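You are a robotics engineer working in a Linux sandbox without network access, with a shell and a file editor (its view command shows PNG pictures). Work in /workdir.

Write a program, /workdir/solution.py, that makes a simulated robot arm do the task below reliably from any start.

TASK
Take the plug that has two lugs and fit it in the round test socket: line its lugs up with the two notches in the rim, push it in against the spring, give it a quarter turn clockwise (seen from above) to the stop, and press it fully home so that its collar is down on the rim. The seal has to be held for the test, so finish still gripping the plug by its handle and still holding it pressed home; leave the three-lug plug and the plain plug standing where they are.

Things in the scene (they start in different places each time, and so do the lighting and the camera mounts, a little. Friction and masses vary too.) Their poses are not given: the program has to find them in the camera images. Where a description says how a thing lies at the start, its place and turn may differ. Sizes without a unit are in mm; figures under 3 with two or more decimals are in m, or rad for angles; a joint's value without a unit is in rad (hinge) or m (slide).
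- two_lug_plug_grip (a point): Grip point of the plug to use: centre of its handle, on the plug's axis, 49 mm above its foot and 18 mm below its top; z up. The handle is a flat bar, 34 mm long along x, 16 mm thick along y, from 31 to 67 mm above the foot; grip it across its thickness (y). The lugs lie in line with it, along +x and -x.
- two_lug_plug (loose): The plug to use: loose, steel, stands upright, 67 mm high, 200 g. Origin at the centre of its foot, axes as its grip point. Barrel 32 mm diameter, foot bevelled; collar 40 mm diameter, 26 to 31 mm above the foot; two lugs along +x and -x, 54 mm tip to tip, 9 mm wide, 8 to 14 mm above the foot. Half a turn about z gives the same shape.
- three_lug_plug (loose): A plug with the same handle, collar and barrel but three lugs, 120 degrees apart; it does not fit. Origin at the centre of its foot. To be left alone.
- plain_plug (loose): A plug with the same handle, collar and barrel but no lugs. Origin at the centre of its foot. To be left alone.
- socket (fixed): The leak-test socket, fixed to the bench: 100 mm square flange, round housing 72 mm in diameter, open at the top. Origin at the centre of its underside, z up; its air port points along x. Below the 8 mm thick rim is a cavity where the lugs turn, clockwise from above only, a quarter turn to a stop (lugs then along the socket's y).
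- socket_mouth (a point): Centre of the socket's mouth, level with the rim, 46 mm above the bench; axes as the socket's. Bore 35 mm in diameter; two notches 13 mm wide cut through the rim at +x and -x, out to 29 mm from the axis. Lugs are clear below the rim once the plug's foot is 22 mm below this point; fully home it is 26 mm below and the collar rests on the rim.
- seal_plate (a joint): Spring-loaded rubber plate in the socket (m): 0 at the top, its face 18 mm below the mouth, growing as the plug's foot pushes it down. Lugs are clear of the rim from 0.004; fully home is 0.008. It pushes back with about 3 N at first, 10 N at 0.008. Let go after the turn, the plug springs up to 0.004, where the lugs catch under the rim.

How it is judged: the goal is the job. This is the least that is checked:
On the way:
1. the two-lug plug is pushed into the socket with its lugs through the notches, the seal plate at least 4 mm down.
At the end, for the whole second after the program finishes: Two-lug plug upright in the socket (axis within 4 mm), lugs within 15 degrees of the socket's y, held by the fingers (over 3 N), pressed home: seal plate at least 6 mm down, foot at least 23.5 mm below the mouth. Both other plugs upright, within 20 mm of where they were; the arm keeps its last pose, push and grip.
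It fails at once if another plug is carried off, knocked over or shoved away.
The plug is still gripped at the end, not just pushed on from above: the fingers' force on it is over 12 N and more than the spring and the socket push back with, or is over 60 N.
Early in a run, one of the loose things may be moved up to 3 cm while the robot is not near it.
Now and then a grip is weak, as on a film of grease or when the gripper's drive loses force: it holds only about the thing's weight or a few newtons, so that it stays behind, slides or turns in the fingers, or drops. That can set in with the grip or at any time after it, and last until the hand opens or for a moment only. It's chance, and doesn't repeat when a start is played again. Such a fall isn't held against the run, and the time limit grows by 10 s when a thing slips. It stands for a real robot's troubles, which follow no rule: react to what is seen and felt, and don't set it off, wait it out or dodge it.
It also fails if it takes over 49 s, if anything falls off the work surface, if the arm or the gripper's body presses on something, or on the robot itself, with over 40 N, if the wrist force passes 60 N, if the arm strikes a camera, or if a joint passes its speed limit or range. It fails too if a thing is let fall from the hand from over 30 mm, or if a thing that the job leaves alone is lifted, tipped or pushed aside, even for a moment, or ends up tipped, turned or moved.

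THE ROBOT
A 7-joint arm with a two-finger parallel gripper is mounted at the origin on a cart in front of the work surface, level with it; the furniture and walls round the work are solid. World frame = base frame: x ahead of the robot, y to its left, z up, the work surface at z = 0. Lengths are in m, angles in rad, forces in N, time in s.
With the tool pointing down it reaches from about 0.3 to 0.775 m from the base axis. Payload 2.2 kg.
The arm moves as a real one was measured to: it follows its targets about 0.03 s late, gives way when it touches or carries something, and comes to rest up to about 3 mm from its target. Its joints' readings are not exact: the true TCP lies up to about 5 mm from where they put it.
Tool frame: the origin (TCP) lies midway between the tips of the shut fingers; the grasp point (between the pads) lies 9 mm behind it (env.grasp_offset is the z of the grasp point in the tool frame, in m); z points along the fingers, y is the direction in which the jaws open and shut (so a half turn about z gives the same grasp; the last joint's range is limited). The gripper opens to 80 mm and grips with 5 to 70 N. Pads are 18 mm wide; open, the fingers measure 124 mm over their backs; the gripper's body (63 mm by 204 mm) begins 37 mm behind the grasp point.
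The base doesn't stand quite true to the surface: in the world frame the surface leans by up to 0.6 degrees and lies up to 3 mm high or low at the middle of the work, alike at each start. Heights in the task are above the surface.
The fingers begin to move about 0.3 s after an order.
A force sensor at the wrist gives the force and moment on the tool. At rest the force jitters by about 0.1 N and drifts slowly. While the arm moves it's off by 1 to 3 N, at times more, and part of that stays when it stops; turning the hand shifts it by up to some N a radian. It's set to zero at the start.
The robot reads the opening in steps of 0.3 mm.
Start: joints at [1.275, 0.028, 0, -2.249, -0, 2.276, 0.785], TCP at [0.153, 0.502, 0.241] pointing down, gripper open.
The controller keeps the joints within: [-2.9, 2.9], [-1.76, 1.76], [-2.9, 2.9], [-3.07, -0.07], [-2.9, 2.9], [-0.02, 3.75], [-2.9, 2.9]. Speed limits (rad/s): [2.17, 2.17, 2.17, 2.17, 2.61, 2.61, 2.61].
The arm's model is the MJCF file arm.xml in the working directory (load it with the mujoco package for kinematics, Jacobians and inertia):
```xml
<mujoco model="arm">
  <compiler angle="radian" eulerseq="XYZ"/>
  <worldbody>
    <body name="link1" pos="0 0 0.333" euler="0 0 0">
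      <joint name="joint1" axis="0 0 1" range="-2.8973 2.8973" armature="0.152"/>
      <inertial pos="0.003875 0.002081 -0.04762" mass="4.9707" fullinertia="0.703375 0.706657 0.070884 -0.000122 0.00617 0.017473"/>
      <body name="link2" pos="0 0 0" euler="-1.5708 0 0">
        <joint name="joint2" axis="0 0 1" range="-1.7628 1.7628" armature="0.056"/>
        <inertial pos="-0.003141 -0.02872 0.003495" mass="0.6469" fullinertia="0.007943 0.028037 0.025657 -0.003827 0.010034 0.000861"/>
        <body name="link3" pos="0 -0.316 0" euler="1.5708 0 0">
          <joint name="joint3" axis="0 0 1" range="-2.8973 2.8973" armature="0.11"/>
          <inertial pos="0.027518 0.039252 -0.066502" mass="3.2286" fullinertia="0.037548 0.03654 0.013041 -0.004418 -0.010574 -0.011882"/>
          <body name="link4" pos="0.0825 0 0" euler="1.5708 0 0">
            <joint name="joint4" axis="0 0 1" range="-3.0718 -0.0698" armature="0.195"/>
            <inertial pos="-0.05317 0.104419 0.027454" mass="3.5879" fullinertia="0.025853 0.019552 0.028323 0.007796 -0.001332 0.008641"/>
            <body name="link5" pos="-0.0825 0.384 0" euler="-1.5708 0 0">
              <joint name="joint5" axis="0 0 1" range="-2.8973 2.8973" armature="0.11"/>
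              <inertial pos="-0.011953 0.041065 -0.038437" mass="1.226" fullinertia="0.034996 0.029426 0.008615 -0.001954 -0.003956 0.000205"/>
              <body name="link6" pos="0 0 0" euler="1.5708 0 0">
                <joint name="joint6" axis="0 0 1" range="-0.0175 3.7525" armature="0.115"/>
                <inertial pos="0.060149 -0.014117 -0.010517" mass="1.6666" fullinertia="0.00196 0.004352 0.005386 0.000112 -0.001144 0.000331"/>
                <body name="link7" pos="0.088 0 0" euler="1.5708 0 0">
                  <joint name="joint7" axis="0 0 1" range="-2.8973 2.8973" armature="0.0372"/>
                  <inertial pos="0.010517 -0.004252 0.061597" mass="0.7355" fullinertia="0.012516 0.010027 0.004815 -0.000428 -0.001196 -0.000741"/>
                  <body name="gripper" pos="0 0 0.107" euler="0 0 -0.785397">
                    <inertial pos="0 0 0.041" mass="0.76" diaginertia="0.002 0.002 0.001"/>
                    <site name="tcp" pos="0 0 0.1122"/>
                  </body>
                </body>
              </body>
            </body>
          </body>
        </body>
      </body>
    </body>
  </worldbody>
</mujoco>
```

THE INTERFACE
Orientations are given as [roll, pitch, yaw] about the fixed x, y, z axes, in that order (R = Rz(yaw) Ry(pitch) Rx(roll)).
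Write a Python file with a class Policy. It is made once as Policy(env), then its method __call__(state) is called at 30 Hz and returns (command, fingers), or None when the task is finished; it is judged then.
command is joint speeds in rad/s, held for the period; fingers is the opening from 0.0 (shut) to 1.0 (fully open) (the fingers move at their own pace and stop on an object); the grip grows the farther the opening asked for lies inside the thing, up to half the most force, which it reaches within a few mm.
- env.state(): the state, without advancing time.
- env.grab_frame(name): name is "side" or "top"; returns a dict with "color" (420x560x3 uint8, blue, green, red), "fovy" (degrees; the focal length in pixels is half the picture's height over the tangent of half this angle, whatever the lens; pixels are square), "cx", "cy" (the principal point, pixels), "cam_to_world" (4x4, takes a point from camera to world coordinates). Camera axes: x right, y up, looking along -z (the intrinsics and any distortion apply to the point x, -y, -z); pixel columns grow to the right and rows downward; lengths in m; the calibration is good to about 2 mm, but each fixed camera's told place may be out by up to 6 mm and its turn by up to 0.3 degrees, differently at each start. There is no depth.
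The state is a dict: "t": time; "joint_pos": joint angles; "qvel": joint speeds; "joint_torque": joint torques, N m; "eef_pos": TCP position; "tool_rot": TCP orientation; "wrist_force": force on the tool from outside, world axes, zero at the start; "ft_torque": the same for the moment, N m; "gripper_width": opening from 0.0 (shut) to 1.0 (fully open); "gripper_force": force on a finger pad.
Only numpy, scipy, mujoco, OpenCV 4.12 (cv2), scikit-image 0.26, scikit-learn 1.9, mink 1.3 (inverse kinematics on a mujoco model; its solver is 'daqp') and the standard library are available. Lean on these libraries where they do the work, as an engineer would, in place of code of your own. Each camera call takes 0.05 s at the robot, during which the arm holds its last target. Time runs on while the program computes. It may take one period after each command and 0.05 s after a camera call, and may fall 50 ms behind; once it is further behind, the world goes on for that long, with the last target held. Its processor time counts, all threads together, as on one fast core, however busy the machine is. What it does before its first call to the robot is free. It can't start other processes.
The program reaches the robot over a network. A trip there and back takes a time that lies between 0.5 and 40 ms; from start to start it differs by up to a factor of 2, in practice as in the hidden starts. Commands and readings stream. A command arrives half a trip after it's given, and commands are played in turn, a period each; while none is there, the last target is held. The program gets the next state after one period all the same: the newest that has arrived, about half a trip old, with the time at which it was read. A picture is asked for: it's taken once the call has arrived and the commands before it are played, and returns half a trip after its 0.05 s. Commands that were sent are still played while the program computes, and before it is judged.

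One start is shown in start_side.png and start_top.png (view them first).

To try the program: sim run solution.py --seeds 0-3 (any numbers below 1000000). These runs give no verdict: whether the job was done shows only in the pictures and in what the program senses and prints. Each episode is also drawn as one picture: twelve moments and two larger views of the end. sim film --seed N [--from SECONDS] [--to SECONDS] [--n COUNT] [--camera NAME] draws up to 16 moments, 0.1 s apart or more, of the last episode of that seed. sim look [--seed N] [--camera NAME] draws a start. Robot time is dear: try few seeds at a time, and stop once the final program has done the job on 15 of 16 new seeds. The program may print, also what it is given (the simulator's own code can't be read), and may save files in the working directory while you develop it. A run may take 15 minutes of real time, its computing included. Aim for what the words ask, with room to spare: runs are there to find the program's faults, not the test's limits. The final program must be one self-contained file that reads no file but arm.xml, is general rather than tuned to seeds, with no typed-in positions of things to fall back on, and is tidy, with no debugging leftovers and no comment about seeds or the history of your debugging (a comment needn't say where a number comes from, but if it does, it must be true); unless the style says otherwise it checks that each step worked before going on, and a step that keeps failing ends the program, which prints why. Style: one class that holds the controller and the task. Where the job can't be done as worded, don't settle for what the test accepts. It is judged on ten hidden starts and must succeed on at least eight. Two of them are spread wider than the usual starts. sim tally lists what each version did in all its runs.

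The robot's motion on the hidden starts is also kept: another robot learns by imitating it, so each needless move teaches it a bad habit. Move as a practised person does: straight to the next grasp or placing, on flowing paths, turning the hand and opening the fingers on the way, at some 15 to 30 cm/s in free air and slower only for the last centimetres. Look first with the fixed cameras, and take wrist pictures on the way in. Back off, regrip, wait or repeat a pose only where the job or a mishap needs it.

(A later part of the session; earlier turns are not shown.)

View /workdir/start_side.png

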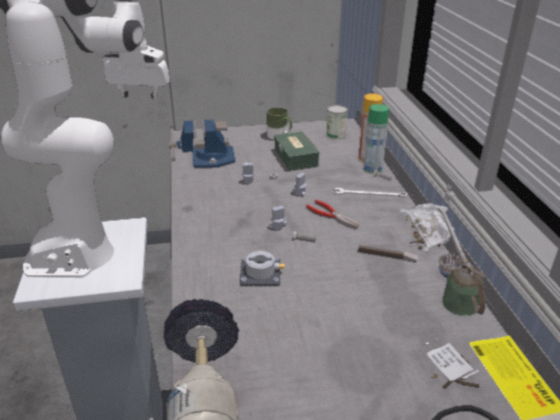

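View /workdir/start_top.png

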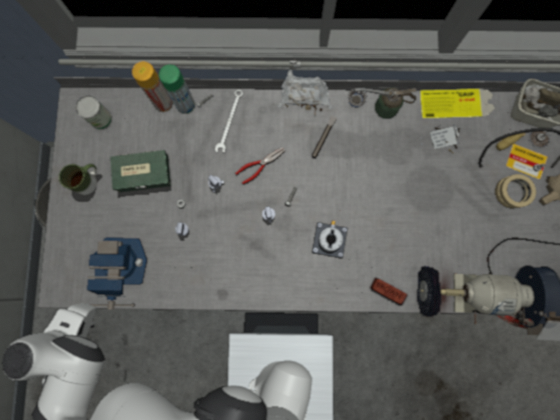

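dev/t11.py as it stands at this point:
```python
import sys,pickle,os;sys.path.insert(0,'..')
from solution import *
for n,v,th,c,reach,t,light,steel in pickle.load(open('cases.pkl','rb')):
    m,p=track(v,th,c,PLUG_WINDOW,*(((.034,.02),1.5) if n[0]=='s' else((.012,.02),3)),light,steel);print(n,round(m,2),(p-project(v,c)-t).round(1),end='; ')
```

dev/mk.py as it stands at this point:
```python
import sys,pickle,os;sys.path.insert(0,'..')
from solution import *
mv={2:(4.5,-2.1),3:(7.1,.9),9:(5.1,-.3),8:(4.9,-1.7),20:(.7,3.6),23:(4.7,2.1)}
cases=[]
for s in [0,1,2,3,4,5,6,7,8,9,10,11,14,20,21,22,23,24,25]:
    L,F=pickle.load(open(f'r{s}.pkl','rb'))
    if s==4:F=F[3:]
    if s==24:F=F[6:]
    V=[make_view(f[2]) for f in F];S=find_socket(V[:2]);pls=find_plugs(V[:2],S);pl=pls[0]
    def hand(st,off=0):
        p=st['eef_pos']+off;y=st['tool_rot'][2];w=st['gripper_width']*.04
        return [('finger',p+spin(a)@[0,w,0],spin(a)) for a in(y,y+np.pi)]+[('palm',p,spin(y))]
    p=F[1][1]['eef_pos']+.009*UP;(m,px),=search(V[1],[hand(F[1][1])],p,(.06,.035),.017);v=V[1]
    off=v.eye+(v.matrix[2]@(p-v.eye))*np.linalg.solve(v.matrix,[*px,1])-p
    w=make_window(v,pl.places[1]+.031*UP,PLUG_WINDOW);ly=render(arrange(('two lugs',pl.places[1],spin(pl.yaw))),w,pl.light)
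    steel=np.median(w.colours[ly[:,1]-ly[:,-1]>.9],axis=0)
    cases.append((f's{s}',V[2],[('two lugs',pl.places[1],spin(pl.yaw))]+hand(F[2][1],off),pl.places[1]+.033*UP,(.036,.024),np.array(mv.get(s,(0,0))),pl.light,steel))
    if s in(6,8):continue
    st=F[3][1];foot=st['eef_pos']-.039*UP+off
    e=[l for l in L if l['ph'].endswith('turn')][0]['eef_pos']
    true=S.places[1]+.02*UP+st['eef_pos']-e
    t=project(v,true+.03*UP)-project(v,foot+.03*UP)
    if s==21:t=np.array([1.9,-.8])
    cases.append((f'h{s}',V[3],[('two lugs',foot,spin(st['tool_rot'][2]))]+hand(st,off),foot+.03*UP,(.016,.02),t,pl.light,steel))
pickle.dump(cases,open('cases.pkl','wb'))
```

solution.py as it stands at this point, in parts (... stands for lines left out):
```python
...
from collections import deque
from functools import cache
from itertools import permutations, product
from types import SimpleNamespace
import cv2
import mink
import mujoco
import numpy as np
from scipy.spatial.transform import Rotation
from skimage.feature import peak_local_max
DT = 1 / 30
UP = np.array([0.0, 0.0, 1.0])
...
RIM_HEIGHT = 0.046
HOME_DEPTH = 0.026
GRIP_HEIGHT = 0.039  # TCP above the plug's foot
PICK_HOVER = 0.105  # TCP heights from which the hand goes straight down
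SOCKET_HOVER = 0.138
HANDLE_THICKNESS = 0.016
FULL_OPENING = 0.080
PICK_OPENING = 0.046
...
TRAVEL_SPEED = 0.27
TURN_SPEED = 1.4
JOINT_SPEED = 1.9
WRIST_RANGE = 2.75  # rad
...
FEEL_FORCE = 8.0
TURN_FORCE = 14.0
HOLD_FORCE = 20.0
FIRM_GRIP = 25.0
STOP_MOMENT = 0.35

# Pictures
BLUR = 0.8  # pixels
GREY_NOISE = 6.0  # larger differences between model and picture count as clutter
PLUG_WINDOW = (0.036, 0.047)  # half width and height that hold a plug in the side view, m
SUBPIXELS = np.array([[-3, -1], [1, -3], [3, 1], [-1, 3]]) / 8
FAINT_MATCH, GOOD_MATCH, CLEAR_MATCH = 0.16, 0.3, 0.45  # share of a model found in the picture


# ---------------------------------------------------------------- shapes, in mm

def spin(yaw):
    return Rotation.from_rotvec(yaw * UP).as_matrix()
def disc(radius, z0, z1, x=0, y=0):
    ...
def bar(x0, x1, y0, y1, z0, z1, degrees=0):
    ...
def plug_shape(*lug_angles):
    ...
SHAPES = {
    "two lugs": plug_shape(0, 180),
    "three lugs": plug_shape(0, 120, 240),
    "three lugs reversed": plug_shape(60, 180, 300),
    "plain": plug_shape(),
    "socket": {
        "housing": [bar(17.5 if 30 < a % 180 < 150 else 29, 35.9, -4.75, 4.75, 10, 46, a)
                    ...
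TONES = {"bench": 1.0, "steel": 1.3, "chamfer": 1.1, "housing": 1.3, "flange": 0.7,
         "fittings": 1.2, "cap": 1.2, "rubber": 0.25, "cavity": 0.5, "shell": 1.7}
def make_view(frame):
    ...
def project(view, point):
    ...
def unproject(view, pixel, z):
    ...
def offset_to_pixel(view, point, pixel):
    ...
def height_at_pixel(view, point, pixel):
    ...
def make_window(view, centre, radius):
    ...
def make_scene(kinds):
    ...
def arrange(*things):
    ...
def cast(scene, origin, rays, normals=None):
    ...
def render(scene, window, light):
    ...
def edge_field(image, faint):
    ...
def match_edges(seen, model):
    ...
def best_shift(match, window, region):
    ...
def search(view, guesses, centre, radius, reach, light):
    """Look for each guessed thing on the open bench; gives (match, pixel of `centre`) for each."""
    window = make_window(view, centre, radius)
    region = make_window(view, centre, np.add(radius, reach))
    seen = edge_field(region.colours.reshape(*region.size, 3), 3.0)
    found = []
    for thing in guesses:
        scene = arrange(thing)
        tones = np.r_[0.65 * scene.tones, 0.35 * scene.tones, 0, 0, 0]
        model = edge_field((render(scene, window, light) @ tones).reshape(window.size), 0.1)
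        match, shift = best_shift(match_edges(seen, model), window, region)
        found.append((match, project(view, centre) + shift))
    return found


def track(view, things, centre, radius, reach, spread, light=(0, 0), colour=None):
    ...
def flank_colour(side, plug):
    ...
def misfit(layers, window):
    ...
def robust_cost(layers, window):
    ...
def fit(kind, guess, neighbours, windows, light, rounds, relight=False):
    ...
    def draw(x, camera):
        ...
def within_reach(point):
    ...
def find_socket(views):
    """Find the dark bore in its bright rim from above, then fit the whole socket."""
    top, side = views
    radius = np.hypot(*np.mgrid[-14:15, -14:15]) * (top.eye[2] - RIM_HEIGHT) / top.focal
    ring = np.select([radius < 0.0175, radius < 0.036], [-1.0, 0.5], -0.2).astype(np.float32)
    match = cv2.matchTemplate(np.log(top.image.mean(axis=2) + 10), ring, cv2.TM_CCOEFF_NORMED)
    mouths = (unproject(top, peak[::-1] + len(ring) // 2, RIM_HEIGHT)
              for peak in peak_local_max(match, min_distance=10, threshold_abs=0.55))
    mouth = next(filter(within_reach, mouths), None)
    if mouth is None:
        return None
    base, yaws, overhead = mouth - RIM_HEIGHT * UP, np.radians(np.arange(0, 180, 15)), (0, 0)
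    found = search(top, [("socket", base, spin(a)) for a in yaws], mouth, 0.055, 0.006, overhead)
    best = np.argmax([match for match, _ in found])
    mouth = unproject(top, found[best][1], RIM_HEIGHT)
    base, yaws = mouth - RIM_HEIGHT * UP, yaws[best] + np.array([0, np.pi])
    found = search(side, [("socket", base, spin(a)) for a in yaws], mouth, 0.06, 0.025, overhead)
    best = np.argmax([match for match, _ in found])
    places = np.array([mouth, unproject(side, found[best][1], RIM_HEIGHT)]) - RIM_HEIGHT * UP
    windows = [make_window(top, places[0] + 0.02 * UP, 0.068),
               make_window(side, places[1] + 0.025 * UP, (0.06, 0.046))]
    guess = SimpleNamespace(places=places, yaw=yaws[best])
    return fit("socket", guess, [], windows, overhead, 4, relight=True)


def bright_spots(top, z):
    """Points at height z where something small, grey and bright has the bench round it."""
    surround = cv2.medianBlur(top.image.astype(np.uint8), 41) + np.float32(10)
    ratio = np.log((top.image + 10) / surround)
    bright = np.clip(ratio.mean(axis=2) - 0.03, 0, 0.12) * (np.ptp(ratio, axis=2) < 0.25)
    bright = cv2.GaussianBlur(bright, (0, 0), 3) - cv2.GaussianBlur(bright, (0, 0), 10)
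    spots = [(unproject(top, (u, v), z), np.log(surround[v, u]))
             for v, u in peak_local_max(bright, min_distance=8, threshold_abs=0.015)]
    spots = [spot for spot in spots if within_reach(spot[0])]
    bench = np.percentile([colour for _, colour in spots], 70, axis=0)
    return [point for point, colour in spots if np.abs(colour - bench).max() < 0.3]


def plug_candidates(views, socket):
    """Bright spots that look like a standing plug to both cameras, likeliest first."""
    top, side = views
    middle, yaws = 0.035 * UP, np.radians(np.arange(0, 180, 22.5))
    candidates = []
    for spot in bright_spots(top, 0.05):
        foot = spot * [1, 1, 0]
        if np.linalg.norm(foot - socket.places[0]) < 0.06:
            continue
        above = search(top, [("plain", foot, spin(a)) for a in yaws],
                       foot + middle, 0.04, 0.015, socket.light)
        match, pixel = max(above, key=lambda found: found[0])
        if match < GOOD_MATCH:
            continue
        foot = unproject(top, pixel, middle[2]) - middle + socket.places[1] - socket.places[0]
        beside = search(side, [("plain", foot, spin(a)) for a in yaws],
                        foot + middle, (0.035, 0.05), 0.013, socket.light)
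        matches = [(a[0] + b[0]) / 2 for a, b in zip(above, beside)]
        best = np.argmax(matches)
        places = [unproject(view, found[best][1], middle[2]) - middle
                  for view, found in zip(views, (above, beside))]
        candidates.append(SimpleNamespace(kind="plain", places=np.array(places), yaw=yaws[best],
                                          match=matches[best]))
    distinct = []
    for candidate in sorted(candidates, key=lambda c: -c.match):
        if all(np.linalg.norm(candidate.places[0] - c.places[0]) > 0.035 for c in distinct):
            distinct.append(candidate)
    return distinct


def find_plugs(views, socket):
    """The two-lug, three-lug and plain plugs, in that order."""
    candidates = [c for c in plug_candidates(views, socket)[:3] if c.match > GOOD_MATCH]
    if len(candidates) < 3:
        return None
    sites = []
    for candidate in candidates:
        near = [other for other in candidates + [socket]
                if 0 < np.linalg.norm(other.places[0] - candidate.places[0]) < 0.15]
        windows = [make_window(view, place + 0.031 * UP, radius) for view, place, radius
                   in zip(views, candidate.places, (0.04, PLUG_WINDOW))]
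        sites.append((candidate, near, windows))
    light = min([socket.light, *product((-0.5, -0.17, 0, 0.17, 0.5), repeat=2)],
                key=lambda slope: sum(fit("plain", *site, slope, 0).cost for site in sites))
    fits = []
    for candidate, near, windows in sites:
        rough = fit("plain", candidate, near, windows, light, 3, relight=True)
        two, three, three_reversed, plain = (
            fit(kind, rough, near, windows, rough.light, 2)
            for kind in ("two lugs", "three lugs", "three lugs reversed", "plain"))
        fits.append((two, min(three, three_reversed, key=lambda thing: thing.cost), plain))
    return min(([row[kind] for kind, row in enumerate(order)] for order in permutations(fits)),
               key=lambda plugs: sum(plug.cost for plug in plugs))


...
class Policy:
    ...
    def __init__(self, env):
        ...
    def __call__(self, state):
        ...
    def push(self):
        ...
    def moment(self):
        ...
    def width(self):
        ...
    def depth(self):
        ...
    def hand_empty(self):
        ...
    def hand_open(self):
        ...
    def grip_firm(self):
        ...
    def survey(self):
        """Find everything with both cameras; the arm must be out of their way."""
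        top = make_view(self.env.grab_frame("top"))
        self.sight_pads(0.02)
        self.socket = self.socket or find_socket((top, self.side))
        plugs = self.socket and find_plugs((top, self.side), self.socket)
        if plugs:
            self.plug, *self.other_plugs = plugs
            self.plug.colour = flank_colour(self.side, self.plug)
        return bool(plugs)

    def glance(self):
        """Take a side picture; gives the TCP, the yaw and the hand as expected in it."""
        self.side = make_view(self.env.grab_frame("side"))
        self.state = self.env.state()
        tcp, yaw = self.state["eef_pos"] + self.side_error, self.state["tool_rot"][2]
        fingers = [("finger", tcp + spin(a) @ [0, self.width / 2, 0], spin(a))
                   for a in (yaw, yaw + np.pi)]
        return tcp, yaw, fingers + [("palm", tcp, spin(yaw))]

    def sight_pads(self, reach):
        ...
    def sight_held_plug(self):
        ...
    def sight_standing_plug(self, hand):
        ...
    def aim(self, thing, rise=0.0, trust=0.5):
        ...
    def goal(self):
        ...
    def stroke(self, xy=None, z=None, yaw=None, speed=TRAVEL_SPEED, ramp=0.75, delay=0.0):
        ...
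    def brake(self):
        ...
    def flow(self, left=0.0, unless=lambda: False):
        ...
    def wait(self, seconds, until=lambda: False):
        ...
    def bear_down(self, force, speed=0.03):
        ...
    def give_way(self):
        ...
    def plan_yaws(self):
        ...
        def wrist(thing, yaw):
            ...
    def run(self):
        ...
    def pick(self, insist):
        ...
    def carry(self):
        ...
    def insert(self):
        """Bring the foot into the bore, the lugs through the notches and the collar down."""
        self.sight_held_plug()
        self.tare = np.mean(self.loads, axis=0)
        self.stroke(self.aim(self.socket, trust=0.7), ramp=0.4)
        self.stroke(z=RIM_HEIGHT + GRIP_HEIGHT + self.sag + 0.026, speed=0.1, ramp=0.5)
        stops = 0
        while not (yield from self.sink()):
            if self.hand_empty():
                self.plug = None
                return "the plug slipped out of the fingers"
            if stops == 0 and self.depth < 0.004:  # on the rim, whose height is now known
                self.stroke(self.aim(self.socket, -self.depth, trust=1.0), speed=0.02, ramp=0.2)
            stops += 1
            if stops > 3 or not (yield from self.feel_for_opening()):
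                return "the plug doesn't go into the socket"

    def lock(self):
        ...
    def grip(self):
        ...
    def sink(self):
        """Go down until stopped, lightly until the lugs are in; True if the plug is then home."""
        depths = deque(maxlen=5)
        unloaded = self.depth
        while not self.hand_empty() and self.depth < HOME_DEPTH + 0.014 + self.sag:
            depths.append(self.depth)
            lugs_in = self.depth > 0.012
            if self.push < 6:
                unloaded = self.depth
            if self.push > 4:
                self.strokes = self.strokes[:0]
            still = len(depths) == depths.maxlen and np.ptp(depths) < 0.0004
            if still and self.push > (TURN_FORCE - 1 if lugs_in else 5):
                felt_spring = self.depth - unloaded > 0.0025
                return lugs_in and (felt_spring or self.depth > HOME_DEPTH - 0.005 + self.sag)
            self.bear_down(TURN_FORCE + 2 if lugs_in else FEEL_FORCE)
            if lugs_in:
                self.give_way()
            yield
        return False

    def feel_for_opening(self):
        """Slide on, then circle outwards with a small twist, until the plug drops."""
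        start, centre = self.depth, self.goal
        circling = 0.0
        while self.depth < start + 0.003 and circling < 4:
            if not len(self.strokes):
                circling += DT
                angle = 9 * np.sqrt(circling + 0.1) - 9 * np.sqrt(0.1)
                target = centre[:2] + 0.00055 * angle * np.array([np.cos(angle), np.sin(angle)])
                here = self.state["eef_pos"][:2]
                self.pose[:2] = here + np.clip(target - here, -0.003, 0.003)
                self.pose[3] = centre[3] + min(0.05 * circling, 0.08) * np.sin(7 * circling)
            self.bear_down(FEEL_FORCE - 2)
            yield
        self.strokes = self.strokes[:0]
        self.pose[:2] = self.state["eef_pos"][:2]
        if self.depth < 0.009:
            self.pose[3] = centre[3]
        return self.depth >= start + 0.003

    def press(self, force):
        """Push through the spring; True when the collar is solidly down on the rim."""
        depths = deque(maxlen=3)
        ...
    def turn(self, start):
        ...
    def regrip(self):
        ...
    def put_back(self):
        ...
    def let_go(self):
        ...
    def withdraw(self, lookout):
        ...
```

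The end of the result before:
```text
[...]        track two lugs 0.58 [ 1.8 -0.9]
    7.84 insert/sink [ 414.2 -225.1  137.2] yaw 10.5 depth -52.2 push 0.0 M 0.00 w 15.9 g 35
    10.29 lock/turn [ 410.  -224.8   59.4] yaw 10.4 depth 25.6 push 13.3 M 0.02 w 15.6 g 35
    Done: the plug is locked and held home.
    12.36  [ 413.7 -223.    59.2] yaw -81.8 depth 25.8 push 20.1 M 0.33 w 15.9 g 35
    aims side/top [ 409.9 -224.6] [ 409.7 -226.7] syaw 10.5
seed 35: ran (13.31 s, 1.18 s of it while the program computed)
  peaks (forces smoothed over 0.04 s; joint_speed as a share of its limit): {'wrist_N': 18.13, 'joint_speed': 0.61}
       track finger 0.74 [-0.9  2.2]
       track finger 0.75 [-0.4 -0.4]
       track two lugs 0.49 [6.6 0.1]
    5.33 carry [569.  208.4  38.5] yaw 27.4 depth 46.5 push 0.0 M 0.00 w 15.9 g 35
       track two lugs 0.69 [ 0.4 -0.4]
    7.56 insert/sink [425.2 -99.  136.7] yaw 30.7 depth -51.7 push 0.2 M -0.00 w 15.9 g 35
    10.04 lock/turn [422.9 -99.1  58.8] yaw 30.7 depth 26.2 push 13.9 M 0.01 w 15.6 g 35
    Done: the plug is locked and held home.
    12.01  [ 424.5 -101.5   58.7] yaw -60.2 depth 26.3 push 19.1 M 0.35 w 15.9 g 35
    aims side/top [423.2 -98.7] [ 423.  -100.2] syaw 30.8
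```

```bash
cd /workdir/dev; cat > t12.py <<'E'
import sys,pickle,os;sys.path.insert(0,'..')
from solution import *
L,F=pickle.load(open('r33.pkl','rb'));V=[make_view(f[2]) for f in F]
S=find_socket(V[:2]);p=find_plugs(V[:2],S)[0];print(p,S,flank_colour(V[1],p));ims=[]
for k in(1,2,4,6,1,3,5,7):
    c=(p.places[1]+.06*UP) if len(ims)<4 else S.places[1]+.11*UP
    u,w=project(V[k],c).astype(int)
    ims.append(np.clip((cv2.resize(V[k].image[w-30:w+30,u-25:u+25],None,fx=9,fy=9,interpolation=2)-60)*2,0,255).astype(np.uint8))
cv2.imwrite('z.png',np.vstack([np.hstack(ims[:4]),np.hstack(ims[4:])]))
E
python t12.py
```

View /workdir/dev/z.png

```text
namespace(kind='two lugs', places=array([[0.56491576, 0.15039285, 0.        ],
       [0.56235262, 0.14319537, 0.        ]]), yaw=np.float64(1.8926896074048862), light=array([0.35387996, 0.25296844]), cost=np.float64(673.4459971430714)) namespace(kind='socket', places=array([[ 0.60208335, -0.10060015,  0.        ],
       [ 0.59885939, -0.10616914,  0.        ]]), yaw=np.float64(5.989333937396418), light=array([ 0.02823361, -0.1253766 ]), cost=np.float64(1501.2979383507675)) [113. 107. 106.]
```

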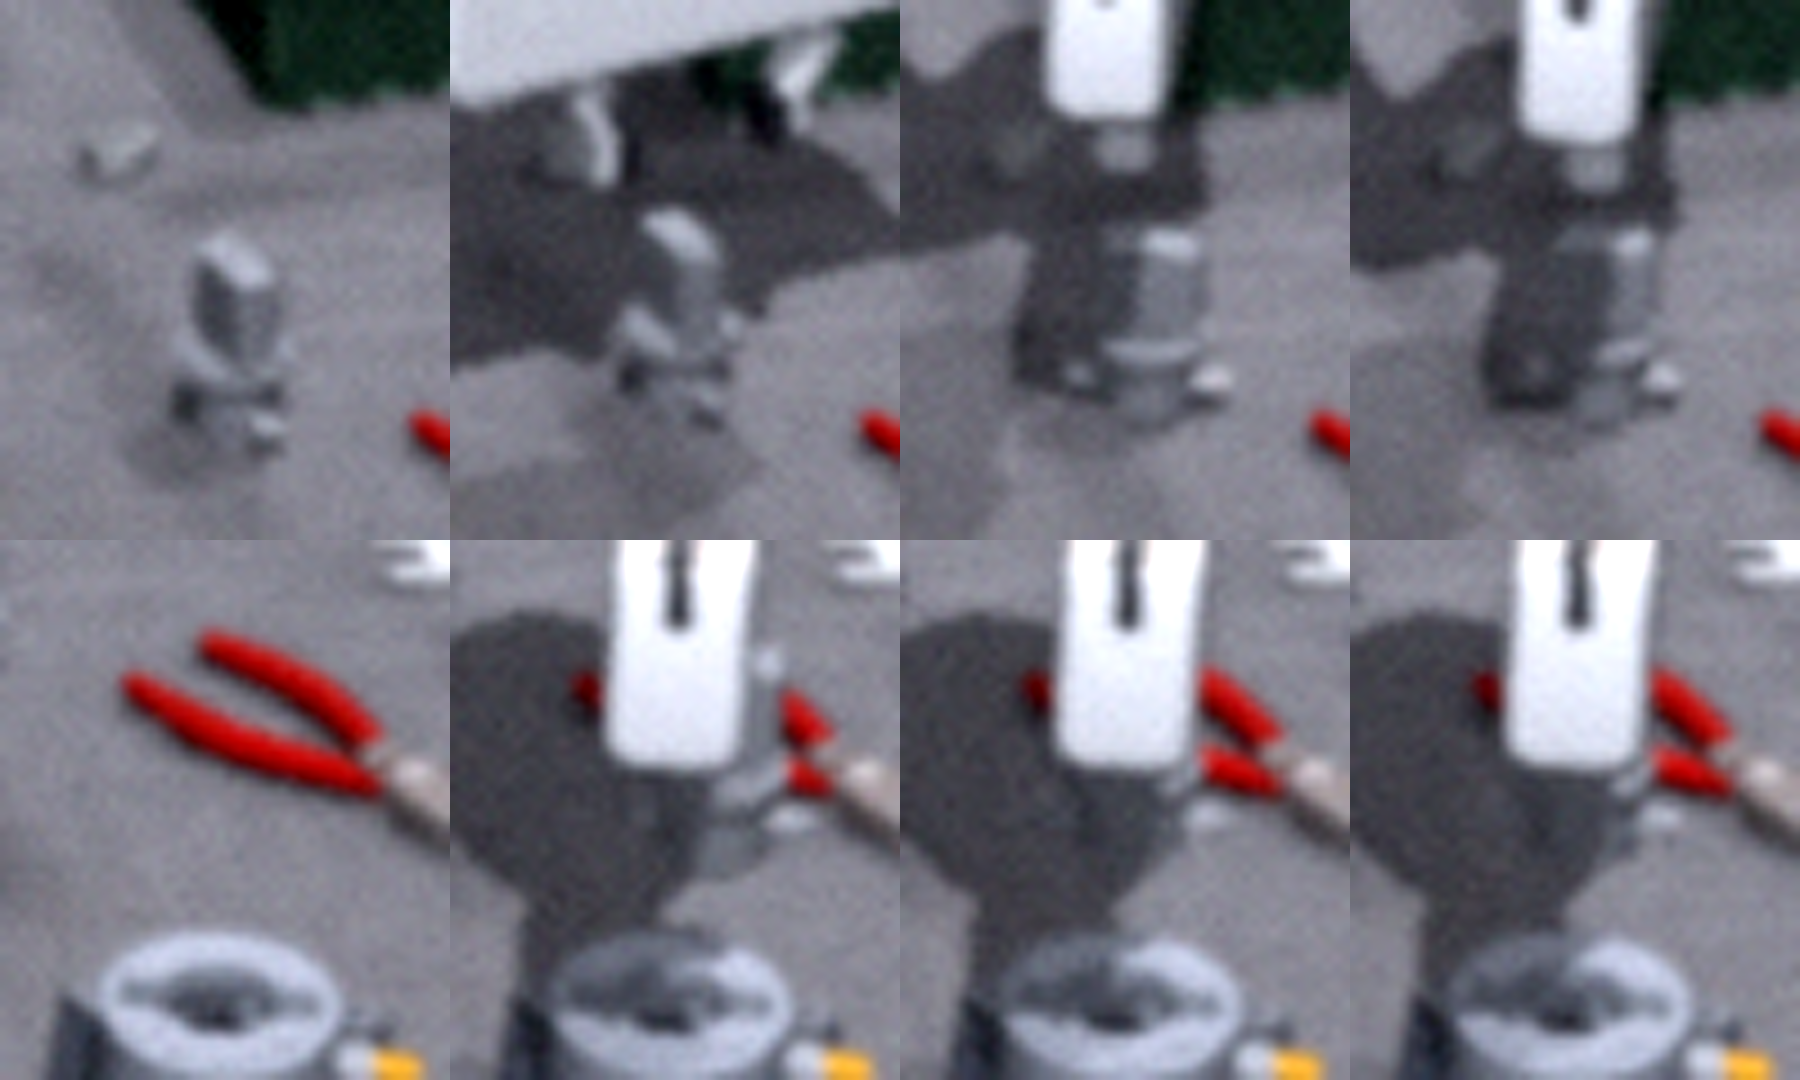

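```bash
cd /workdir/dev; cat > t13.py <<'E'
import pickle,numpy as np
np.set_printoptions(suppress=True,linewidth=200)
for s,t0,t1,true in((11,9.8,11.8,(378.5,-208.2)),(4,14.5,15.6,(588.9,-152.7)),(2,9.1,9.4,(572.4,-163.3)),(33,25.85,30.2,(601.7,-105)),(21,8.45,12.8,(622,-147)),(6,19.4,23.8,(569,-138))):
    L,F=pickle.load(open(f'r{s}.pkl','rb'));T=np.array([l['t'] for l in L]);W=np.array([np.r_[l['wrist_force'],l['ft_torque']] for l in L]);P=np.array([l['eef_pos'] for l in L])*1e3
    i0,i1=np.searchsorted(T,[t0,t1]);j=i0
    while P[j,2]<88:j-=1
    k=j
    while P[k,2]<136.5:k-=1
    print(s,'tare near',W[j-3:j+2].mean(0).round(2),'hover',W[k-4:k].mean(0).round(2))
    D=W[i0:i1]-W[j-3:j+2].mean(0)
    if len(D)>30:
        d=D[3:]-D[:-3];print('  lever',np.linalg.lstsq(d[:,1:3],d[:,3])[0].round(3),np.linalg.lstsq(d[:,[0,2]],d[:,4])[0].round(3))
    for a in range(0,len(D),10):
        d=D[a:a+4].mean(0);h=.151;r=np.array([-d[4]-h*d[0],d[3]-h*d[1]])/d[2]
        print('   off',(P[i0+a+1,:2]-true).round(1),'contact',(r*1e3).round(),'F',d[:3].round(1))
E
python t13.py
```

```text
11 tare near [-0.84  0.91 -1.82  0.02 -0.04  0.01] hover [-0.76  1.13 -2.27  0.02 -0.04  0.01]
  lever [0.145 0.011] [-0.111  0.014]
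   off [5.  4.1] contact [-9.  9.] F [-1.3  1.   6.8]
   off [5.1 4. ] contact [9. 2.] F [0.5 0.7 5.4]
   off [5.3 1.4] contact [-17.   1.] F [-0.6  1.   5.8]
   off [9.6 3.6] contact [ 4. -8.] F [-0.5 -0.7  7.2]
   off [8.5 6.1] contact [ 19. -12.] F [ 0.9 -0.3  5.5]
   off [6.4 6.4] contact [19. 17.] F [0.6 1.2 5.1]
4 tare near [ 2.5  -0.35 -2.35 -0.06 -0.11 -0.01] hover [ 2.35 -0.3  -2.42 -0.06 -0.12 -0.01]
  lever [0.216 0.014] [-0.179  0.032]
   off [-3.2  0. ] contact [-16.   4.] F [-0.4  0.3  5.5]
   off [-3. -1.] contact [-16.  14.] F [-0.3  0.4  6. ]
   off [-3.2 -1.2] contact [-4. 30.] F [0.5 1.3 6.6]
   off [-2.5 -4.4] contact [-21.  -0.] F [-1.4 -0.4  5.4]
2 tare near [-0.34  0.82 -2.17 -0.06 -0.03  0.01] hover [-0.39  0.87 -2.21 -0.05 -0.04  0.01]
   off [1.5 3.1] contact [-19.   4.] F [-0.5 -0.1  4.4]
33 tare near [-0.06 -0.95 -2.41 -0.06 -0.04 -0.  ] hover [-0.2  -0.95 -2.05 -0.05 -0.04 -0.  ]
  lever [ 0.136 -0.022] [-0.14  0.02]
   off [ 0.6 -3.3] contact [-16.   1.] F [-0.7  0.4  5.5]
   off [ 0.6 -5.9] contact [-7. 15.] F [0.3 0.7 6.4]
   off [ 0.4 -6.8] contact [-3. -7.] F [-0.4  0.3  7.3]
   off [ 0.  -9.6] contact [-20.  21.] F [-0.4 -0.3  5.5]
   off [ 3.8 -7.8] contact [-17. -20.] F [-0.1 -0.7  5.7]
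   off [ 4.2 -4.9] contact [ 20. -24.] F [ 0.4 -0.8  6.7]
   off [ 4.3 -4.4] contact [12.  6.] F [0.1 0.5 6.7]
   off [ 3.4 -9.6] contact [-6. 12.] F [0.1 0.8 6.8]
   off [  2.6 -13.6] contact [ 11. -15.] F [0.2 0.1 6.3]
   off [  5.3 -11.7] contact [-11. -23.] F [-0.9 -0.3  6. ]
   off [ 7.4 -6.7] contact [  8. -24.] F [-0.5 -1.   6.1]
   off [ 7.7 -2.4] contact [ 10. -27.] F [ 0.3 -1.1  6.5]
   off [ 7.2 -0.1] contact [11. 11.] F [ 0.5 -1.3  5.9]
21 tare near [-0.49  0.46 -1.91 -0.05 -0.04 -0.02] hover [-0.61  0.29 -1.78 -0.05 -0.04 -0.01]
  lever [ 0.115 -0.003] [-0.146  0.032]
   off [16.3 -3.1] contact [-2. 10.] F [-1.3 -0.3  5.3]
   off [16.2 -5.1] contact [ 7. 23.] F [-0.7  0.6  6. ]
   off [16.2 -5.4] contact [6. 6.] F [0.1 1.6 6.9]
   off [16.3 -8.4] contact [-24.  -3.] F [-1.3 -0.   6. ]
   off [19.8 -5.4] contact [ -1. -11.] F [-0.2 -1.1  5.1]
   off [19.5 -3.2] contact [17. 19.] F [ 0.2 -1.7  6.5]
   off [18.7 -3. ] contact [23. 39.] F [0.5 0.5 5.4]
   off [17.2 -9.1] contact [ 8. 16.] F [0.1 1.1 6.2]
   off [ 17. -12.] contact [-20.   0.] F [-1.  -0.3  5.2]
   off [22.1 -9. ] contact [  2. -35.] F [-1.3 -0.4  5.4]
   off [23.6 -4.6] contact [-1. -6.] F [-0.8 -1.6  7.3]
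   off [22.1 -1.5] contact [16. -6.] F [-0.  -1.4  5.9]
   off [21.1  1.7] contact [24. 20.] F [0.4 0.1 5.8]
   off [19.9 -3. ] contact [-1.  3.] F [0.3 2.  5.7]
6 tare near [ 0.8  -1.98  1.65 -0.02  0.04  0.08] hover [ 1.06 -2.18 -1.54 -0.04 -0.04  0.08]
  lever [ 0.122 -0.003] [-0.129  0.039]
   off [ -1.4 -13.1] contact [-11.  18.] F [-0.8  0.4  3. ]
   off [ -1.7 -16. ] contact [ 9. 49.] F [0.5 0.5 2.5]
   off [ -1.7 -16.4] contact [9. 2.] F [0.2 0.7 3.9]
   off [ -1.9 -19.2] contact [-16.  16.] F [-0.8  0.5  2.6]
   off [  1.9 -17. ] contact [ 21. -18.] F [-0.1 -1.3  2.4]
   off [  1.4 -14.2] contact [67. -8.] F [ 1.3 -1.1  2.6]
   off [  0.2 -14. ] contact [ 9. 35.] F [1.1 1.1 3.4]
   off [ -1.5 -20. ] contact [29. 33.] F [0.7 1.1 2.9]
   off [ -1.9 -23. ] contact [ 1. 58.] F [-1.   0.1  2.1]
   off [  3.9 -20.8] contact [ 12. -46.] F [-0.4 -0.9  2.2]
   off [  5.7 -15.9] contact [  2. -60.] F [ 0.3 -1.1  3.5]
   off [  4.5 -12. ] contact [ 63. -27.] F [ 0.6 -1.7  2.7]
   off [ 1.8 -9.5] contact [ 42. -31.] F [ 0.4 -0.3  2.9]
   off [ -0.6 -13.6] contact [65. 32.] F [0.2 0.6 2.9]
```

```bash
cd /workdir/dev; cat > t14.py <<'E'
import sys,pickle,os;sys.path.insert(0,'..')
from solution import *
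G=list(product(np.arange(-.6,.61,.1),repeat=2))
for s in list(range(26))+list(range(30,36)):
    if s<20: fr=pickle.load(open(f's{s}.pkl','rb'))[1][0];V=[make_view(fr[n]) for n in('top','side')]
    else: V=[make_view(f[2]) for f in pickle.load(open(f'r{s}.pkl','rb'))[1][:2]]
    S=find_socket(V);pls=find_plugs(V,S)
    W=[[make_window(v,q+.031*UP,r) for v,q,r in zip(V,p.places,(.04,PLUG_WINDOW))] for p in pls]
    def ev(l,tied):
        c=0;R=[]
        for p,ws in zip(pls,W):
            for i,w in enumerate(ws):
                ly=render(arrange((p.kind,p.places[i],spin(p.yaw))),w,l)
                if tied: ly=np.c_[.6*ly[:,:3]+.4*ly[:,3:6],ly[:,-1]]
                c+=robust_cost(ly,w)
                if not tied and i: k=np.linalg.lstsq(ly*w.weight,w.colours.mean(1)*w.weight[:,0])[0];R.append(k[3]/(k[0]+k[3]))
        return c,R
    b=min(G,key=lambda l:ev(l,1)[0]);f=min(G,key=lambda l:ev(l,0)[0])
    print(s,'sock',S.light.round(2),'plug',pls[0].light.round(2),np.median(ev(pls[0].light,0)[1]).round(2),'fine',np.round(f,1),np.median(ev(f,0)[1]).round(2),'tied',np.round(b,1),np.median(ev(b,0)[1]).round(2))
E
OPENBLAS_NUM_THREADS=1 python t14.py
```

```text
0 sock [0.03 0.15] plug [0.02 0.17] 0.43 fine [-0.   0.2] 0.41 tied [-0.   0.2] 0.41
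1 sock [ 0.09 -0.12] plug [ 0.14 -0.17] 0.36 fine [ 0.1 -0.2] 0.4 tied [ 0.1 -0.2] 0.4
2 sock [-0.03  0.22] plug [0.03 0.44] 0.45 fine [-0.   0.5] 0.44 tied [-0.   0.5] 0.45
3 sock [-0.06  0.01] plug [-0.04  0.01] 0.33 fine [-0. -0.] 0.36 tied [-0.1 -0. ] 0.36
4 sock [0.05 0.08] plug [0.02 0.02] 0.32 fine [-0. -0.] 0.36 tied [-0. -0.] 0.36
5 sock [0.01 0.02] plug [-0.16 -0.19] 0.37 fine [-0.1 -0.1] 0.41 tied [-0.1 -0.1] 0.42
6 sock [ 0.11 -0.01] plug [ 0.14 -0.01] 0.33 fine [ 0.2 -0. ] 0.29 tied [ 0.1 -0. ] 0.36
7 sock [0.04 0.02] plug [-0.01 -0.01] 0.49 fine [-0. -0.] 0.49 tied [-0. -0.] 0.49
8 sock [-0.05  0.09] plug [-0.05  0.09] 0.3 fine [-0.1  0.1] 0.29 tied [-0.1  0.1] 0.3
9 sock [0.22 0.02] plug [0.22 0.03] 0.34 fine [ 0.2 -0. ] 0.39 tied [ 0.2 -0. ] 0.4
10 sock [-0.03 -0.06] plug [-0.08 -0.12] 0.15 fine [-0.1 -0.2] 0.22 tied [-0.1 -0.2] 0.22
11 sock [-0.08 -0.05] plug [0.59 0.52] 0.36 fine [0.6 0.5] 0.36 tied [0.6 0.5] 0.36
12 sock [ 0.02 -0.06] plug [ 0.01 -0.21] 0.32 fine [-0.  -0.1] 0.3 tied [-0.  -0.1] 0.31
13 sock [0.05 0.01] plug [0.19 0.04] 0.19 fine [-0.  -0.1] 0.4 tied [-0.  -0.1] 0.41
14 sock [-0.03 -0.08] plug [-0.22 -0.15] 0.31 fine [-0.2 -0.2] 0.4 tied [-0.2 -0.2] 0.41
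15 sock [-0.03 -0.09] plug [-0.02 -0.21] 0.33 fine [-0.  -0.2] 0.33 tied [-0.  -0.2] 0.33
16 sock [ 0.09 -0.06] plug [ 0.12 -0.1 ] 0.43 fine [ 0.1 -0.1] 0.46 tied [ 0.1 -0.1] 0.46
17 sock [0.14 0.02] plug [0.15 0.02] 0.34 fine [ 0.1 -0. ] 0.42 tied [ 0.2 -0. ] 0.36
18 sock [-0.04  0.07] plug [-0.16  0.01] 0.4 fine [-0.1  0.1] 0.37 tied [-0.2 -0. ] 0.4
19 sock [0.04 0.06] plug [-0.07  0.02] 0.29 fine [-0.1 -0.1] 0.36 tied [-0.1 -0.1] 0.37
20 sock [-0.03 -0.07] plug [-0.27 -0.63] 0.26 fine [-0.3 -0.6] 0.25 tied [-0.3 -0.6] 0.27
21 sock [ 0.06 -0.18] plug [ 0.03 -0.36] 0.4 fine [ 0.1 -0.3] 0.38 tied [ 0.1 -0.3] 0.39
22 sock [-0.07  0.11] plug [-0.07  0.13] 0.33 fine [-0.1  0.1] 0.33 tied [-0.1  0.1] 0.33
23 sock [ 0.03 -0.05] plug [0.11 0.64] 0.3 fine [0.2 0.6] 0.34 tied [0.2 0.6] 0.34
24 sock [0.1  0.02] plug [ 0.18 -0.  ] 0.39 fine [ 0.2 -0. ] 0.41 tied [ 0.2 -0. ] 0.41
25 sock [0.25 0.03] plug [0.57 0.05] 0.31 fine [0.6 0.1] 0.31 tied [0.6 0.1] 0.31
30 sock [-0.01 -0.13] plug [ 0.1  -0.53] 0.28 fine [ 0.1 -0.5] 0.32 tied [ 0.1 -0.5] 0.35
31 sock [ 0.13 -0.1 ] plug [ 0.16 -0.16] 0.51 fine [ 0.2 -0.2] 0.46 tied [ 0.2 -0.2] 0.46
32 sock [-0.03 -0.08] plug [ 0.   -0.14] 0.33 fine [-0.  -0.1] 0.31 tied [-0.  -0.1] 0.32
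33 sock [ 0.03 -0.13] plug [0.35 0.25] 0.14 fine [-0.  -0.5] 0.33 tied [-0.  -0.5] 0.33
34 sock [ 0.09 -0.09] plug [ 0.07 -0.12] 0.44 fine [ 0.1 -0.1] 0.41 tied [ 0.1 -0.1] 0.42
35 sock [-0.14  0.19] plug [-0.12  0.19] 0.38 fine [-0.1  0.2] 0.38 tied [-0.1  0.2] 0.4
```

```bash
cd /workdir; python - <<'E'
s=open('solution.py').read()
def rep(a,b):
    global s
    assert s.count(a)==1,a
    s=s.replace(a,b)
def between(a,b,new):
    global s
    i=s.index(a);j=s.index(b,i);s=s[:i]+new+s[j:]
between('    light = min([socket.light','    fits = []','    light = find_light(sites)\n')
rep('def find_plugs','''def find_light(sites):
    """The slope to the main lamp: the one whose deep shadows best explain the plugs' looks."""
    def cost(light):
        total = 0.0
        for plug, _, windows in sites:
            for place, window in zip(plug.places, windows):
                layers = render(arrange((plug.kind, place, spin(plug.yaw))), window, light)
                cover, lit = np.hsplit(layers[:, :-3], 2)
                total += robust_cost(np.c_[SHADE * cover + (1 - SHADE) * lit, layers[:, -1]], window)
        return total

    rough = min(product(np.linspace(-0.5, 0.5, 6), repeat=2), key=cost)
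    return min(np.add(rough, list(product((-0.1, 0, 0.1), repeat=2))), key=cost)


def find_plugs''')
rep('0.65 * scene.tones, 0.35 * scene.tones','SHADE * scene.tones, (1 - SHADE) * scene.tones')
rep('GREY_NOISE = ','SHADE = 0.63  # typical brightness of a shadow, as a share of the lit surface\nGREY_NOISE = ')
between('    windows = [make_window(top, places[0] + 0.02','def bright_spots','''    return fit_socket(views, SimpleNamespace(places=places, yaw=yaws[best]), overhead, relight=True)


def fit_socket(views, guess, light, relight=False):
    windows = [make_window(view, place + 0.023 * UP, radius) for view, place, radius
               in zip(views, guess.places, (0.068, (0.06, 0.046)))]
    return fit("socket", guess, [], windows, light, 3, relight)


''')
between('        self.socket = self.socket or find_socket','    def glance','''        views = (top, self.side)
        socket = self.socket or find_socket(views)
        plugs = socket and find_plugs(views, socket)
        if plugs:
            self.plug, *self.other_plugs = plugs
            self.plug.colour = flank_colour(self.side, self.plug)
            self.socket = fit_socket(views, socket, self.plug.light)
        return bool(plugs)

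''')
rep('= 0.16, 0.3, 0.45','= 0.19, 0.3, 0.45')
between('    def feel_for_opening','        self.strokes = self.strokes[:0]\n        self.pose[:2]','''    def feel_for_opening(self):
        """Slide on, then circle outwards with a small twist, until the plug drops."""
        start, centre, rest_force = self.depth, self.goal, self.state["wrist_force"][:2]
        circling, lead = 0.0, 0.003
        while self.depth < start + 0.003 and circling < 5:
            if not len(self.strokes):
                circling += DT
                angle = 9 * (np.sqrt(circling + 0.1) - np.sqrt(0.1))
                target = centre[:2] + 0.00062 * angle * np.array([np.cos(angle), np.sin(angle)])
                # Once the bore holds the foot, the target may only lead the hand a little.
                caught = np.linalg.norm(self.state["wrist_force"][:2] - rest_force) > 4
                lead = np.clip(lead + (-0.001 if caught else 0.0002), 0.002, 0.007)
                here = self.state["eef_pos"][:2]
                self.pose[:2] = here + np.clip(target - here, -lead, lead)
                self.pose[3] = centre[3] + min(0.05 * circling, 0.08) * np.sin(7 * circling)
            self.bear_down(FEEL_FORCE - 2)
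            yield
''')
rep('-self.depth, trust=1.0)','-self.depth, trust=0.9)')
open('solution.py','w').write(s)
E
cd dev; export OPENBLAS_NUM_THREADS=1
sed -i 's/23:(4.7,2.1)}/23:(4.7,2.1),31:(-5.3,-.9),33:(-.7,-2.7),35:(6.6,.1)}/; s/24,25\]:/24,25,30,31,32,33,34,35]:/; s/    st=F\[3\]\[1\];foot/    if s==33:F[3]=F[7];V[3]=V[7]\n&/; s/pl=pls\[0\]/pl=pls[0];S=fit_socket(V[:2],S,pl.light)/' mk.py; python mk.py; python t11.py; echo
cat > t15.py <<'E'
import sys,pickle,time,itertools;sys.path.insert(0,'..')
import solution as P
from solution import *
def perm(f):
    global FF;FF=f;return itertools.permutations(f)
P.permutations=perm
for s in map(int,sys.argv[1:]):
    if s<20: fr=pickle.load(open(f's{s}.pkl','rb'))[1][0];V=[make_view(fr[n]) for n in('top','side')]
    else: V=[make_view(f[2]) for f in pickle.load(open(f'r{s}.pkl','rb'))[1][:2]]
    t=time.process_time();S=find_socket(V);pl=find_plugs(V,S);S2=fit_socket(V,S,pl[0].light);t=time.process_time()-t
    cs=sorted(sum(r[k].cost for k,r in enumerate(o)) for o in itertools.permutations(FF))
    print(s,pl[0].light.round(2),[round(c.match,2) for c in plug_candidates(V,S)[2:4]],(pl[0].places[0,:2]*1e3).round(),'margin',int(cs[1]-cs[0]),((S2.places-S.places)[:,:2]*1e3).round(1).ravel(),np.degrees(S2.yaw-S.yaw).round(1),'%.1fs'%t)
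E
python t15.py $(seq 0 25) $(seq 30 35)
```

```text
s0 0.62 [ 0.1 -0.3]; h0 0.74 [-0.2 -0.2]; s1 0.34 [ 0.1 -0.1]; h1 0.65 [ 0.3 -0.3]; s2 0.43 [-0.2 -0.2]; h2 0.6 [-0.1 -0.3]; s3 0.65 [-0.  0.]; h3 0.6 [0.  0.1]; s4 0.55 [-0.2 -0.2]; h4 0.64 [-0.3 -0.6]; s5 0.46 [ 0.1 -0.1]; h5 0.49 [ 0.  -1.3]; s6 0.47 [-0.1 -0.2]; s7 0.43 [ 0.2 -0.1]; h7 0.79 [-0.1 -0.3]; s8 0.45 [0. 0.]; s9 0.52 [-0.2 -0.6]; h9 0.5 [-0.  -0.1]; s10 0.37 [ 0.2 -0.1]; h10 0.48 [-0.4 -1.1]; s11 0.42 [-0.2 -0.3]; h11 0.28 [-0.5  1.3]; s14 0.46 [-0.3 -0.4]; h14 0.5 [ 0.1 -0.1]; s20 0.51 [-0.   0.3]; h20 0.36 [-0.2 -0.3]; s21 0.47 [-0.1  0.2]; h21 0.24 [0.4 0.9]; s22 0.36 [-0.1 -0.2]; h22 0.59 [-0.1 -0.4]; s23 0.37 [-0.1  0.2]; h23 0.25 [-0.1 -0. ]; s24 0.2 [-0.9  0.9]; h24 0.45 [ 0.2 -0.2]; s25 0.36 [-0.2 -0.1]; h25 0.46 [ 1.5 -2.4]; 
0 [0.01 0.17] [0.66, 0.21] [470. 143.] margin 201 [-0.1 -0.1 -0.1  0.1] -0.3 2.2s
1 [ 0.13 -0.19] [0.56, 0.18] [421. 353.] margin 181 [-0.1 -0.   0.   0.1] -0.0 2.2s
2 [0.03 0.46] [0.5, 0.23] [551. 239.] margin 224 [ 0.1 -0.2 -0.2  0.1] -0.1 2.1s
3 [-0.04  0.  ] [0.62, 0.26] [657. 206.] margin 163 [0.2 0.3 0.2 0.1] 0.9 1.9s
4 [0.01 0.05] [0.62, 0.21] [481. 297.] margin 180 [-0.1 -0.1 -0.1 -0.1] 0.0 1.4s
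5 [-0.1  -0.12] [0.57, 0.22] [495. 237.] margin 188 [ 0.2  0.  -0.2 -0.3] 0.0 1.4s
6 [ 0.14 -0.  ] [0.61, 0.19] [557.  72.] margin 134 [-0.1 -0.3  0.4  0.1] -2.0 1.2s
7 [-0.02 -0.02] [0.61, 0.19] [522. 102.] margin 193 [-0.2 -0.   0.   0. ] -0.3 1.4s
8 [-0.01  0.12] [0.69, 0.26] [494. 119.] margin 192 [ 0.   0.2  0.1 -0.1] 0.2 1.5s
9 [0.21 0.02] [0.67, 0.21] [488. 424.] margin 87 [-0.1 -0.1 -0.1 -0.1] 0.3 1.4s
10 [-0.1  -0.18] [0.45, 0.17] [481. 160.] margin 132 [ 0.2 -0.1 -0.   0.4] 1.0 1.5s
11 [0.63 0.55] [0.42, 0.26] [593. 266.] margin 103 [ 0.2 -0.1 -0.2 -0. ] -0.7 1.4s
12 [ 0.01 -0.2 ] [0.66, 0.2] [402. 221.] margin 262 [-0.2  0.   0.1  0.1] -1.3 1.5s
13 [ 0.01 -0.1 ] [0.58, 0.26] [450. 299.] margin 97 [ 0.   0.  -0.  -0.2] -0.1 2.2s
14 [-0.23 -0.18] [0.49] [456. 166.] margin 143 [ 0.  -0.   0.1  0.6] -0.9 1.4s
15 [-0.02 -0.21] [0.68, 0.2] [443. 181.] margin 163 [-0.1 -0.1  0.  -0. ] -0.2 1.5s
16 [ 0.13 -0.1 ] [0.69, 0.2] [398. 248.] margin 207 [-0.  -0.1 -0.1 -0.4] 0.1 1.5s
17 [0.15 0.02] [0.65, 0.22] [633. 221.] margin 127 [ 0.1  0.  -0.1  0. ] 0.3 2.2s
18 [-0.12  0.06] [0.61, 0.23] [669. 256.] margin 177 [-0.1 -0.1 -0.1 -0.1] 0.1 1.6s
19 [-0.11 -0.09] [0.59, 0.19] [461. 388.] margin 152 [-0.1 -0.1 -0.1  0.1] 0.0 1.8s
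20 [-0.31 -0.7 ] [0.33, 0.18] [472. 137.] margin 202 [-0.3  0.3  0.1  1.1] 0.5 1.5s
21 [ 0.05 -0.3 ] [0.53, 0.25] [545. 156.] margin 149 [-0.1 -0.2 -0.2 -0.2] 0.2 1.5s
22 [-0.07  0.12] [0.66, 0.24] [432. 201.] margin 141 [-0.1  0.1 -0.   0.1] -0.4 1.5s
23 [0.14 0.76] [0.44, 0.25] [634. 293.] margin 185 [ 0.2 -0.4 -0.2  0.2] 0.3 2.0s
24 [ 0.2  -0.01] [0.63, 0.26] [529. 285.] margin 107 [ 0.   0.   0.2 -0.3] 0.1 1.5s
25 [0.63 0.05] [0.41, 0.23] [547.  18.] margin 114 [ 0.1 -0.2 -0.2 -0. ] 1.1 1.6s
30 [ 0.1  -0.52] [0.36, 0.2] [399. 351.] margin 154 [0.2 0.  0.1 0.6] 1.2 1.8s
31 [ 0.17 -0.16] [0.61, 0.23] [678. 247.] margin 225 [0.1 0.3 0.  0. ] -0.4 2.2s
32 [-0.01 -0.12] [0.62, 0.17] [491. 198.] margin 166 [ 0.1  0.1 -0.1 -0.3] 0.1 1.4s
33 [-0.01 -0.55] [0.45, 0.24] [565. 150.] margin 91 [-0.1 -0.1 -0.  -0.1] -0.2 1.3s
34 [ 0.06 -0.12] [0.58, 0.21] [518.  96.] margin 119 [-0.1 -0.  -0.1 -0. ] -0.4 1.4s
35 [-0.11  0.2 ] [0.65, 0.24] [545. 216.] margin 175 [-0.2 -0.1 -0.  -0. ] 0.0 1.4s
Traceback (most recent call last):
  File "/workdir/dev/mk.py", line 13, in <module>
    p=F[1][1]['eef_pos']+.009*UP;(m,px),=search(V[1],[hand(F[1][1])],p,(.06,.035),.017);v=V[1]
                                         ~~~~~~^^^^^^^^^^^^^^^^^^^^^^^^^^^^^^^^^^^^^^^^
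TypeError: search() missing 1 required positional argument: 'light'
```

```bash
cd /workdir; python - <<'E'
s=open('solution.py').read()
def rep(a,b):
    global s
    assert s.count(a)==1,a
    s=s.replace(a,b)
def between(a,b,new):
    global s
    i=s.index(a);j=s.index(b,i);s=s[:i]+new+s[j:]
rep('def plug_candidates(views, socket):','def plug_candidates(views, socket, light):')
rep('0.015, socket.light)','0.015, light)');rep('0.013, socket.light)','0.013, light)')
between('def find_light','        two, three, three_reversed, plain','''def plug_windows(views, plug):
    return [make_window(view, place + 0.031 * UP, radius)
            for view, place, radius in zip(views, plug.places, (0.04, PLUG_WINDOW))]


def find_light(views, plugs):
    """The slope to the main lamp: the one whose deep shadows best explain the plugs' looks."""
    looks = [((plug.kind, place, spin(plug.yaw)), window) for plug in plugs
             for place, window in zip(plug.places, plug_windows(views, plug))]

    def cost(light):
        total = 0.0
        for thing, window in looks:
            layers = render(arrange(thing), window, light)
            cover, lit = np.hsplit(layers[:, :-3], 2)
            total += robust_cost(np.c_[SHADE * cover + (1 - SHADE) * lit, layers[:, -1]], window)
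        return total

    rough = min(product(np.linspace(-0.5, 0.5, 6), repeat=2), key=cost)
    return min(np.add(rough, list(product((-0.1, 0, 0.1), repeat=2))), key=cost)


def find_plugs(views, socket):
    """The two-lug, three-lug and plain plugs, in that order."""
    candidates = plug_candidates(views, socket, socket.light)
    light = find_light(views, candidates[:2])
    if len(candidates) < 3 or candidates[2].match < CLEAR_MATCH:
        candidates = plug_candidates(views, socket, light)
    if len(candidates) < 3 or candidates[2].match < GOOD_MATCH:
        return None
    fits = []
    for candidate in candidates[:3]:
        near = [other for other in candidates[:3] + [socket]
                if 0 < np.linalg.norm(other.places[0] - candidate.places[0]) < 0.15]
        windows = plug_windows(views, candidate)
        rough = fit("plain", candidate, near, windows, light, 3, relight=True)
''')
open('solution.py','w').write(s)
E
cd dev; export OPENBLAS_NUM_THREADS=1; sed -i 's/(m,px),=search(V\[1\],\[hand(F\[1\]\[1\])\],p,(.06,.035),.017)/m,px=track(V[1],hand(F[1][1]),p,(.06,.035),.02,4)/' mk.py; python mk.py && python t11.py; echo; python t15.py $(seq 0 25) $(seq 30 35) | sed 's/\(margin [0-9]*\).* /\1 /'
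```

```text
s0 0.64 [ 0.1 -0.1]; h0 0.74 [-0.2 -0.1]; s1 0.32 [ 0.2 -0.1]; h1 0.65 [ 0.1 -0.3]; s2 0.44 [-0.3 -0.2]; h2 0.6 [-0.1 -0.2]; s3 0.66 [-0.  0.]; h3 0.61 [-0.1  0.1]; s4 0.55 [-0.2 -0.2]; h4 0.64 [-0.3 -0.6]; s5 0.41 [0.1 0.2]; h5 0.45 [-0.1 -1.5]; s6 0.47 [ 0.1 -0.3]; s7 0.42 [ 0.2 -0.1]; h7 0.79 [-0.1 -0.2]; s8 0.44 [0. 0.]; s9 0.52 [-0.3 -0.8]; h9 0.53 [-0.1  0. ]; s10 0.31 [0.3 0.2]; h10 0.48 [-0.3 -1. ]; s11 0.42 [-0.1 -0.4]; h11 0.28 [-0.4  1.3]; s14 0.4 [-0.2 -0.7]; h14 0.52 [ 0.2 -0. ]; s20 0.52 [0.1 0.8]; h20 0.39 [-0.1 -0. ]; s21 0.49 [-0.2  0.1]; h21 0.24 [0.4 0.9]; s22 0.35 [ 0.1 -0.3]; h22 0.6 [-0.2 -0.4]; s23 0.37 [-0. -0.]; h23 0.25 [-0.1  0.1]; s24 0.24 [-0.7  0.3]; h24 0.45 [ 0.1 -0.2]; s25 0.34 [-0.2 -0.1]; h25 0.46 [ 1.4 -2.2]; s30 0.46 [-0.1 -0.1]; h30 0.29 [0.6 2.5]; s31 0.29 [-0.  -0.2]; h31 0.58 [-0.1 -0.5]; s32 0.34 [-0.4 -0.1]; h32 0.37 [-0.3 -1. ]; s33 0.35 [ 0.5 -0.2]; h33 0.2 [-0.2 -0.5]; s34 0.37 [-0.2 -0.1]; h34 0.61 [ 0.1 -0. ]; s35 0.49 [-0.   0.1]; h35 0.7 [-0.1  0.2]; 
Traceback (most recent call last):
  File "/workdir/dev/t15.py", line 12, in <module>
    print(s,pl[0].light.round(2),[round(c.match,2) for c in plug_candidates(V,S)[2:4]],(pl[0].places[0,:2]*1e3).round(),'margin',int(cs[1]-cs[0]),((S2.places-S.places)[:,:2]*1e3).round(1).ravel(),np.degrees(S2.yaw-S.yaw).round(1),'%.1fs'%t)
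                                                            ~~~~~~~~~~~~~~~^^^^^
TypeError: plug_candidates() missing 1 required positional argument: 'light'
```

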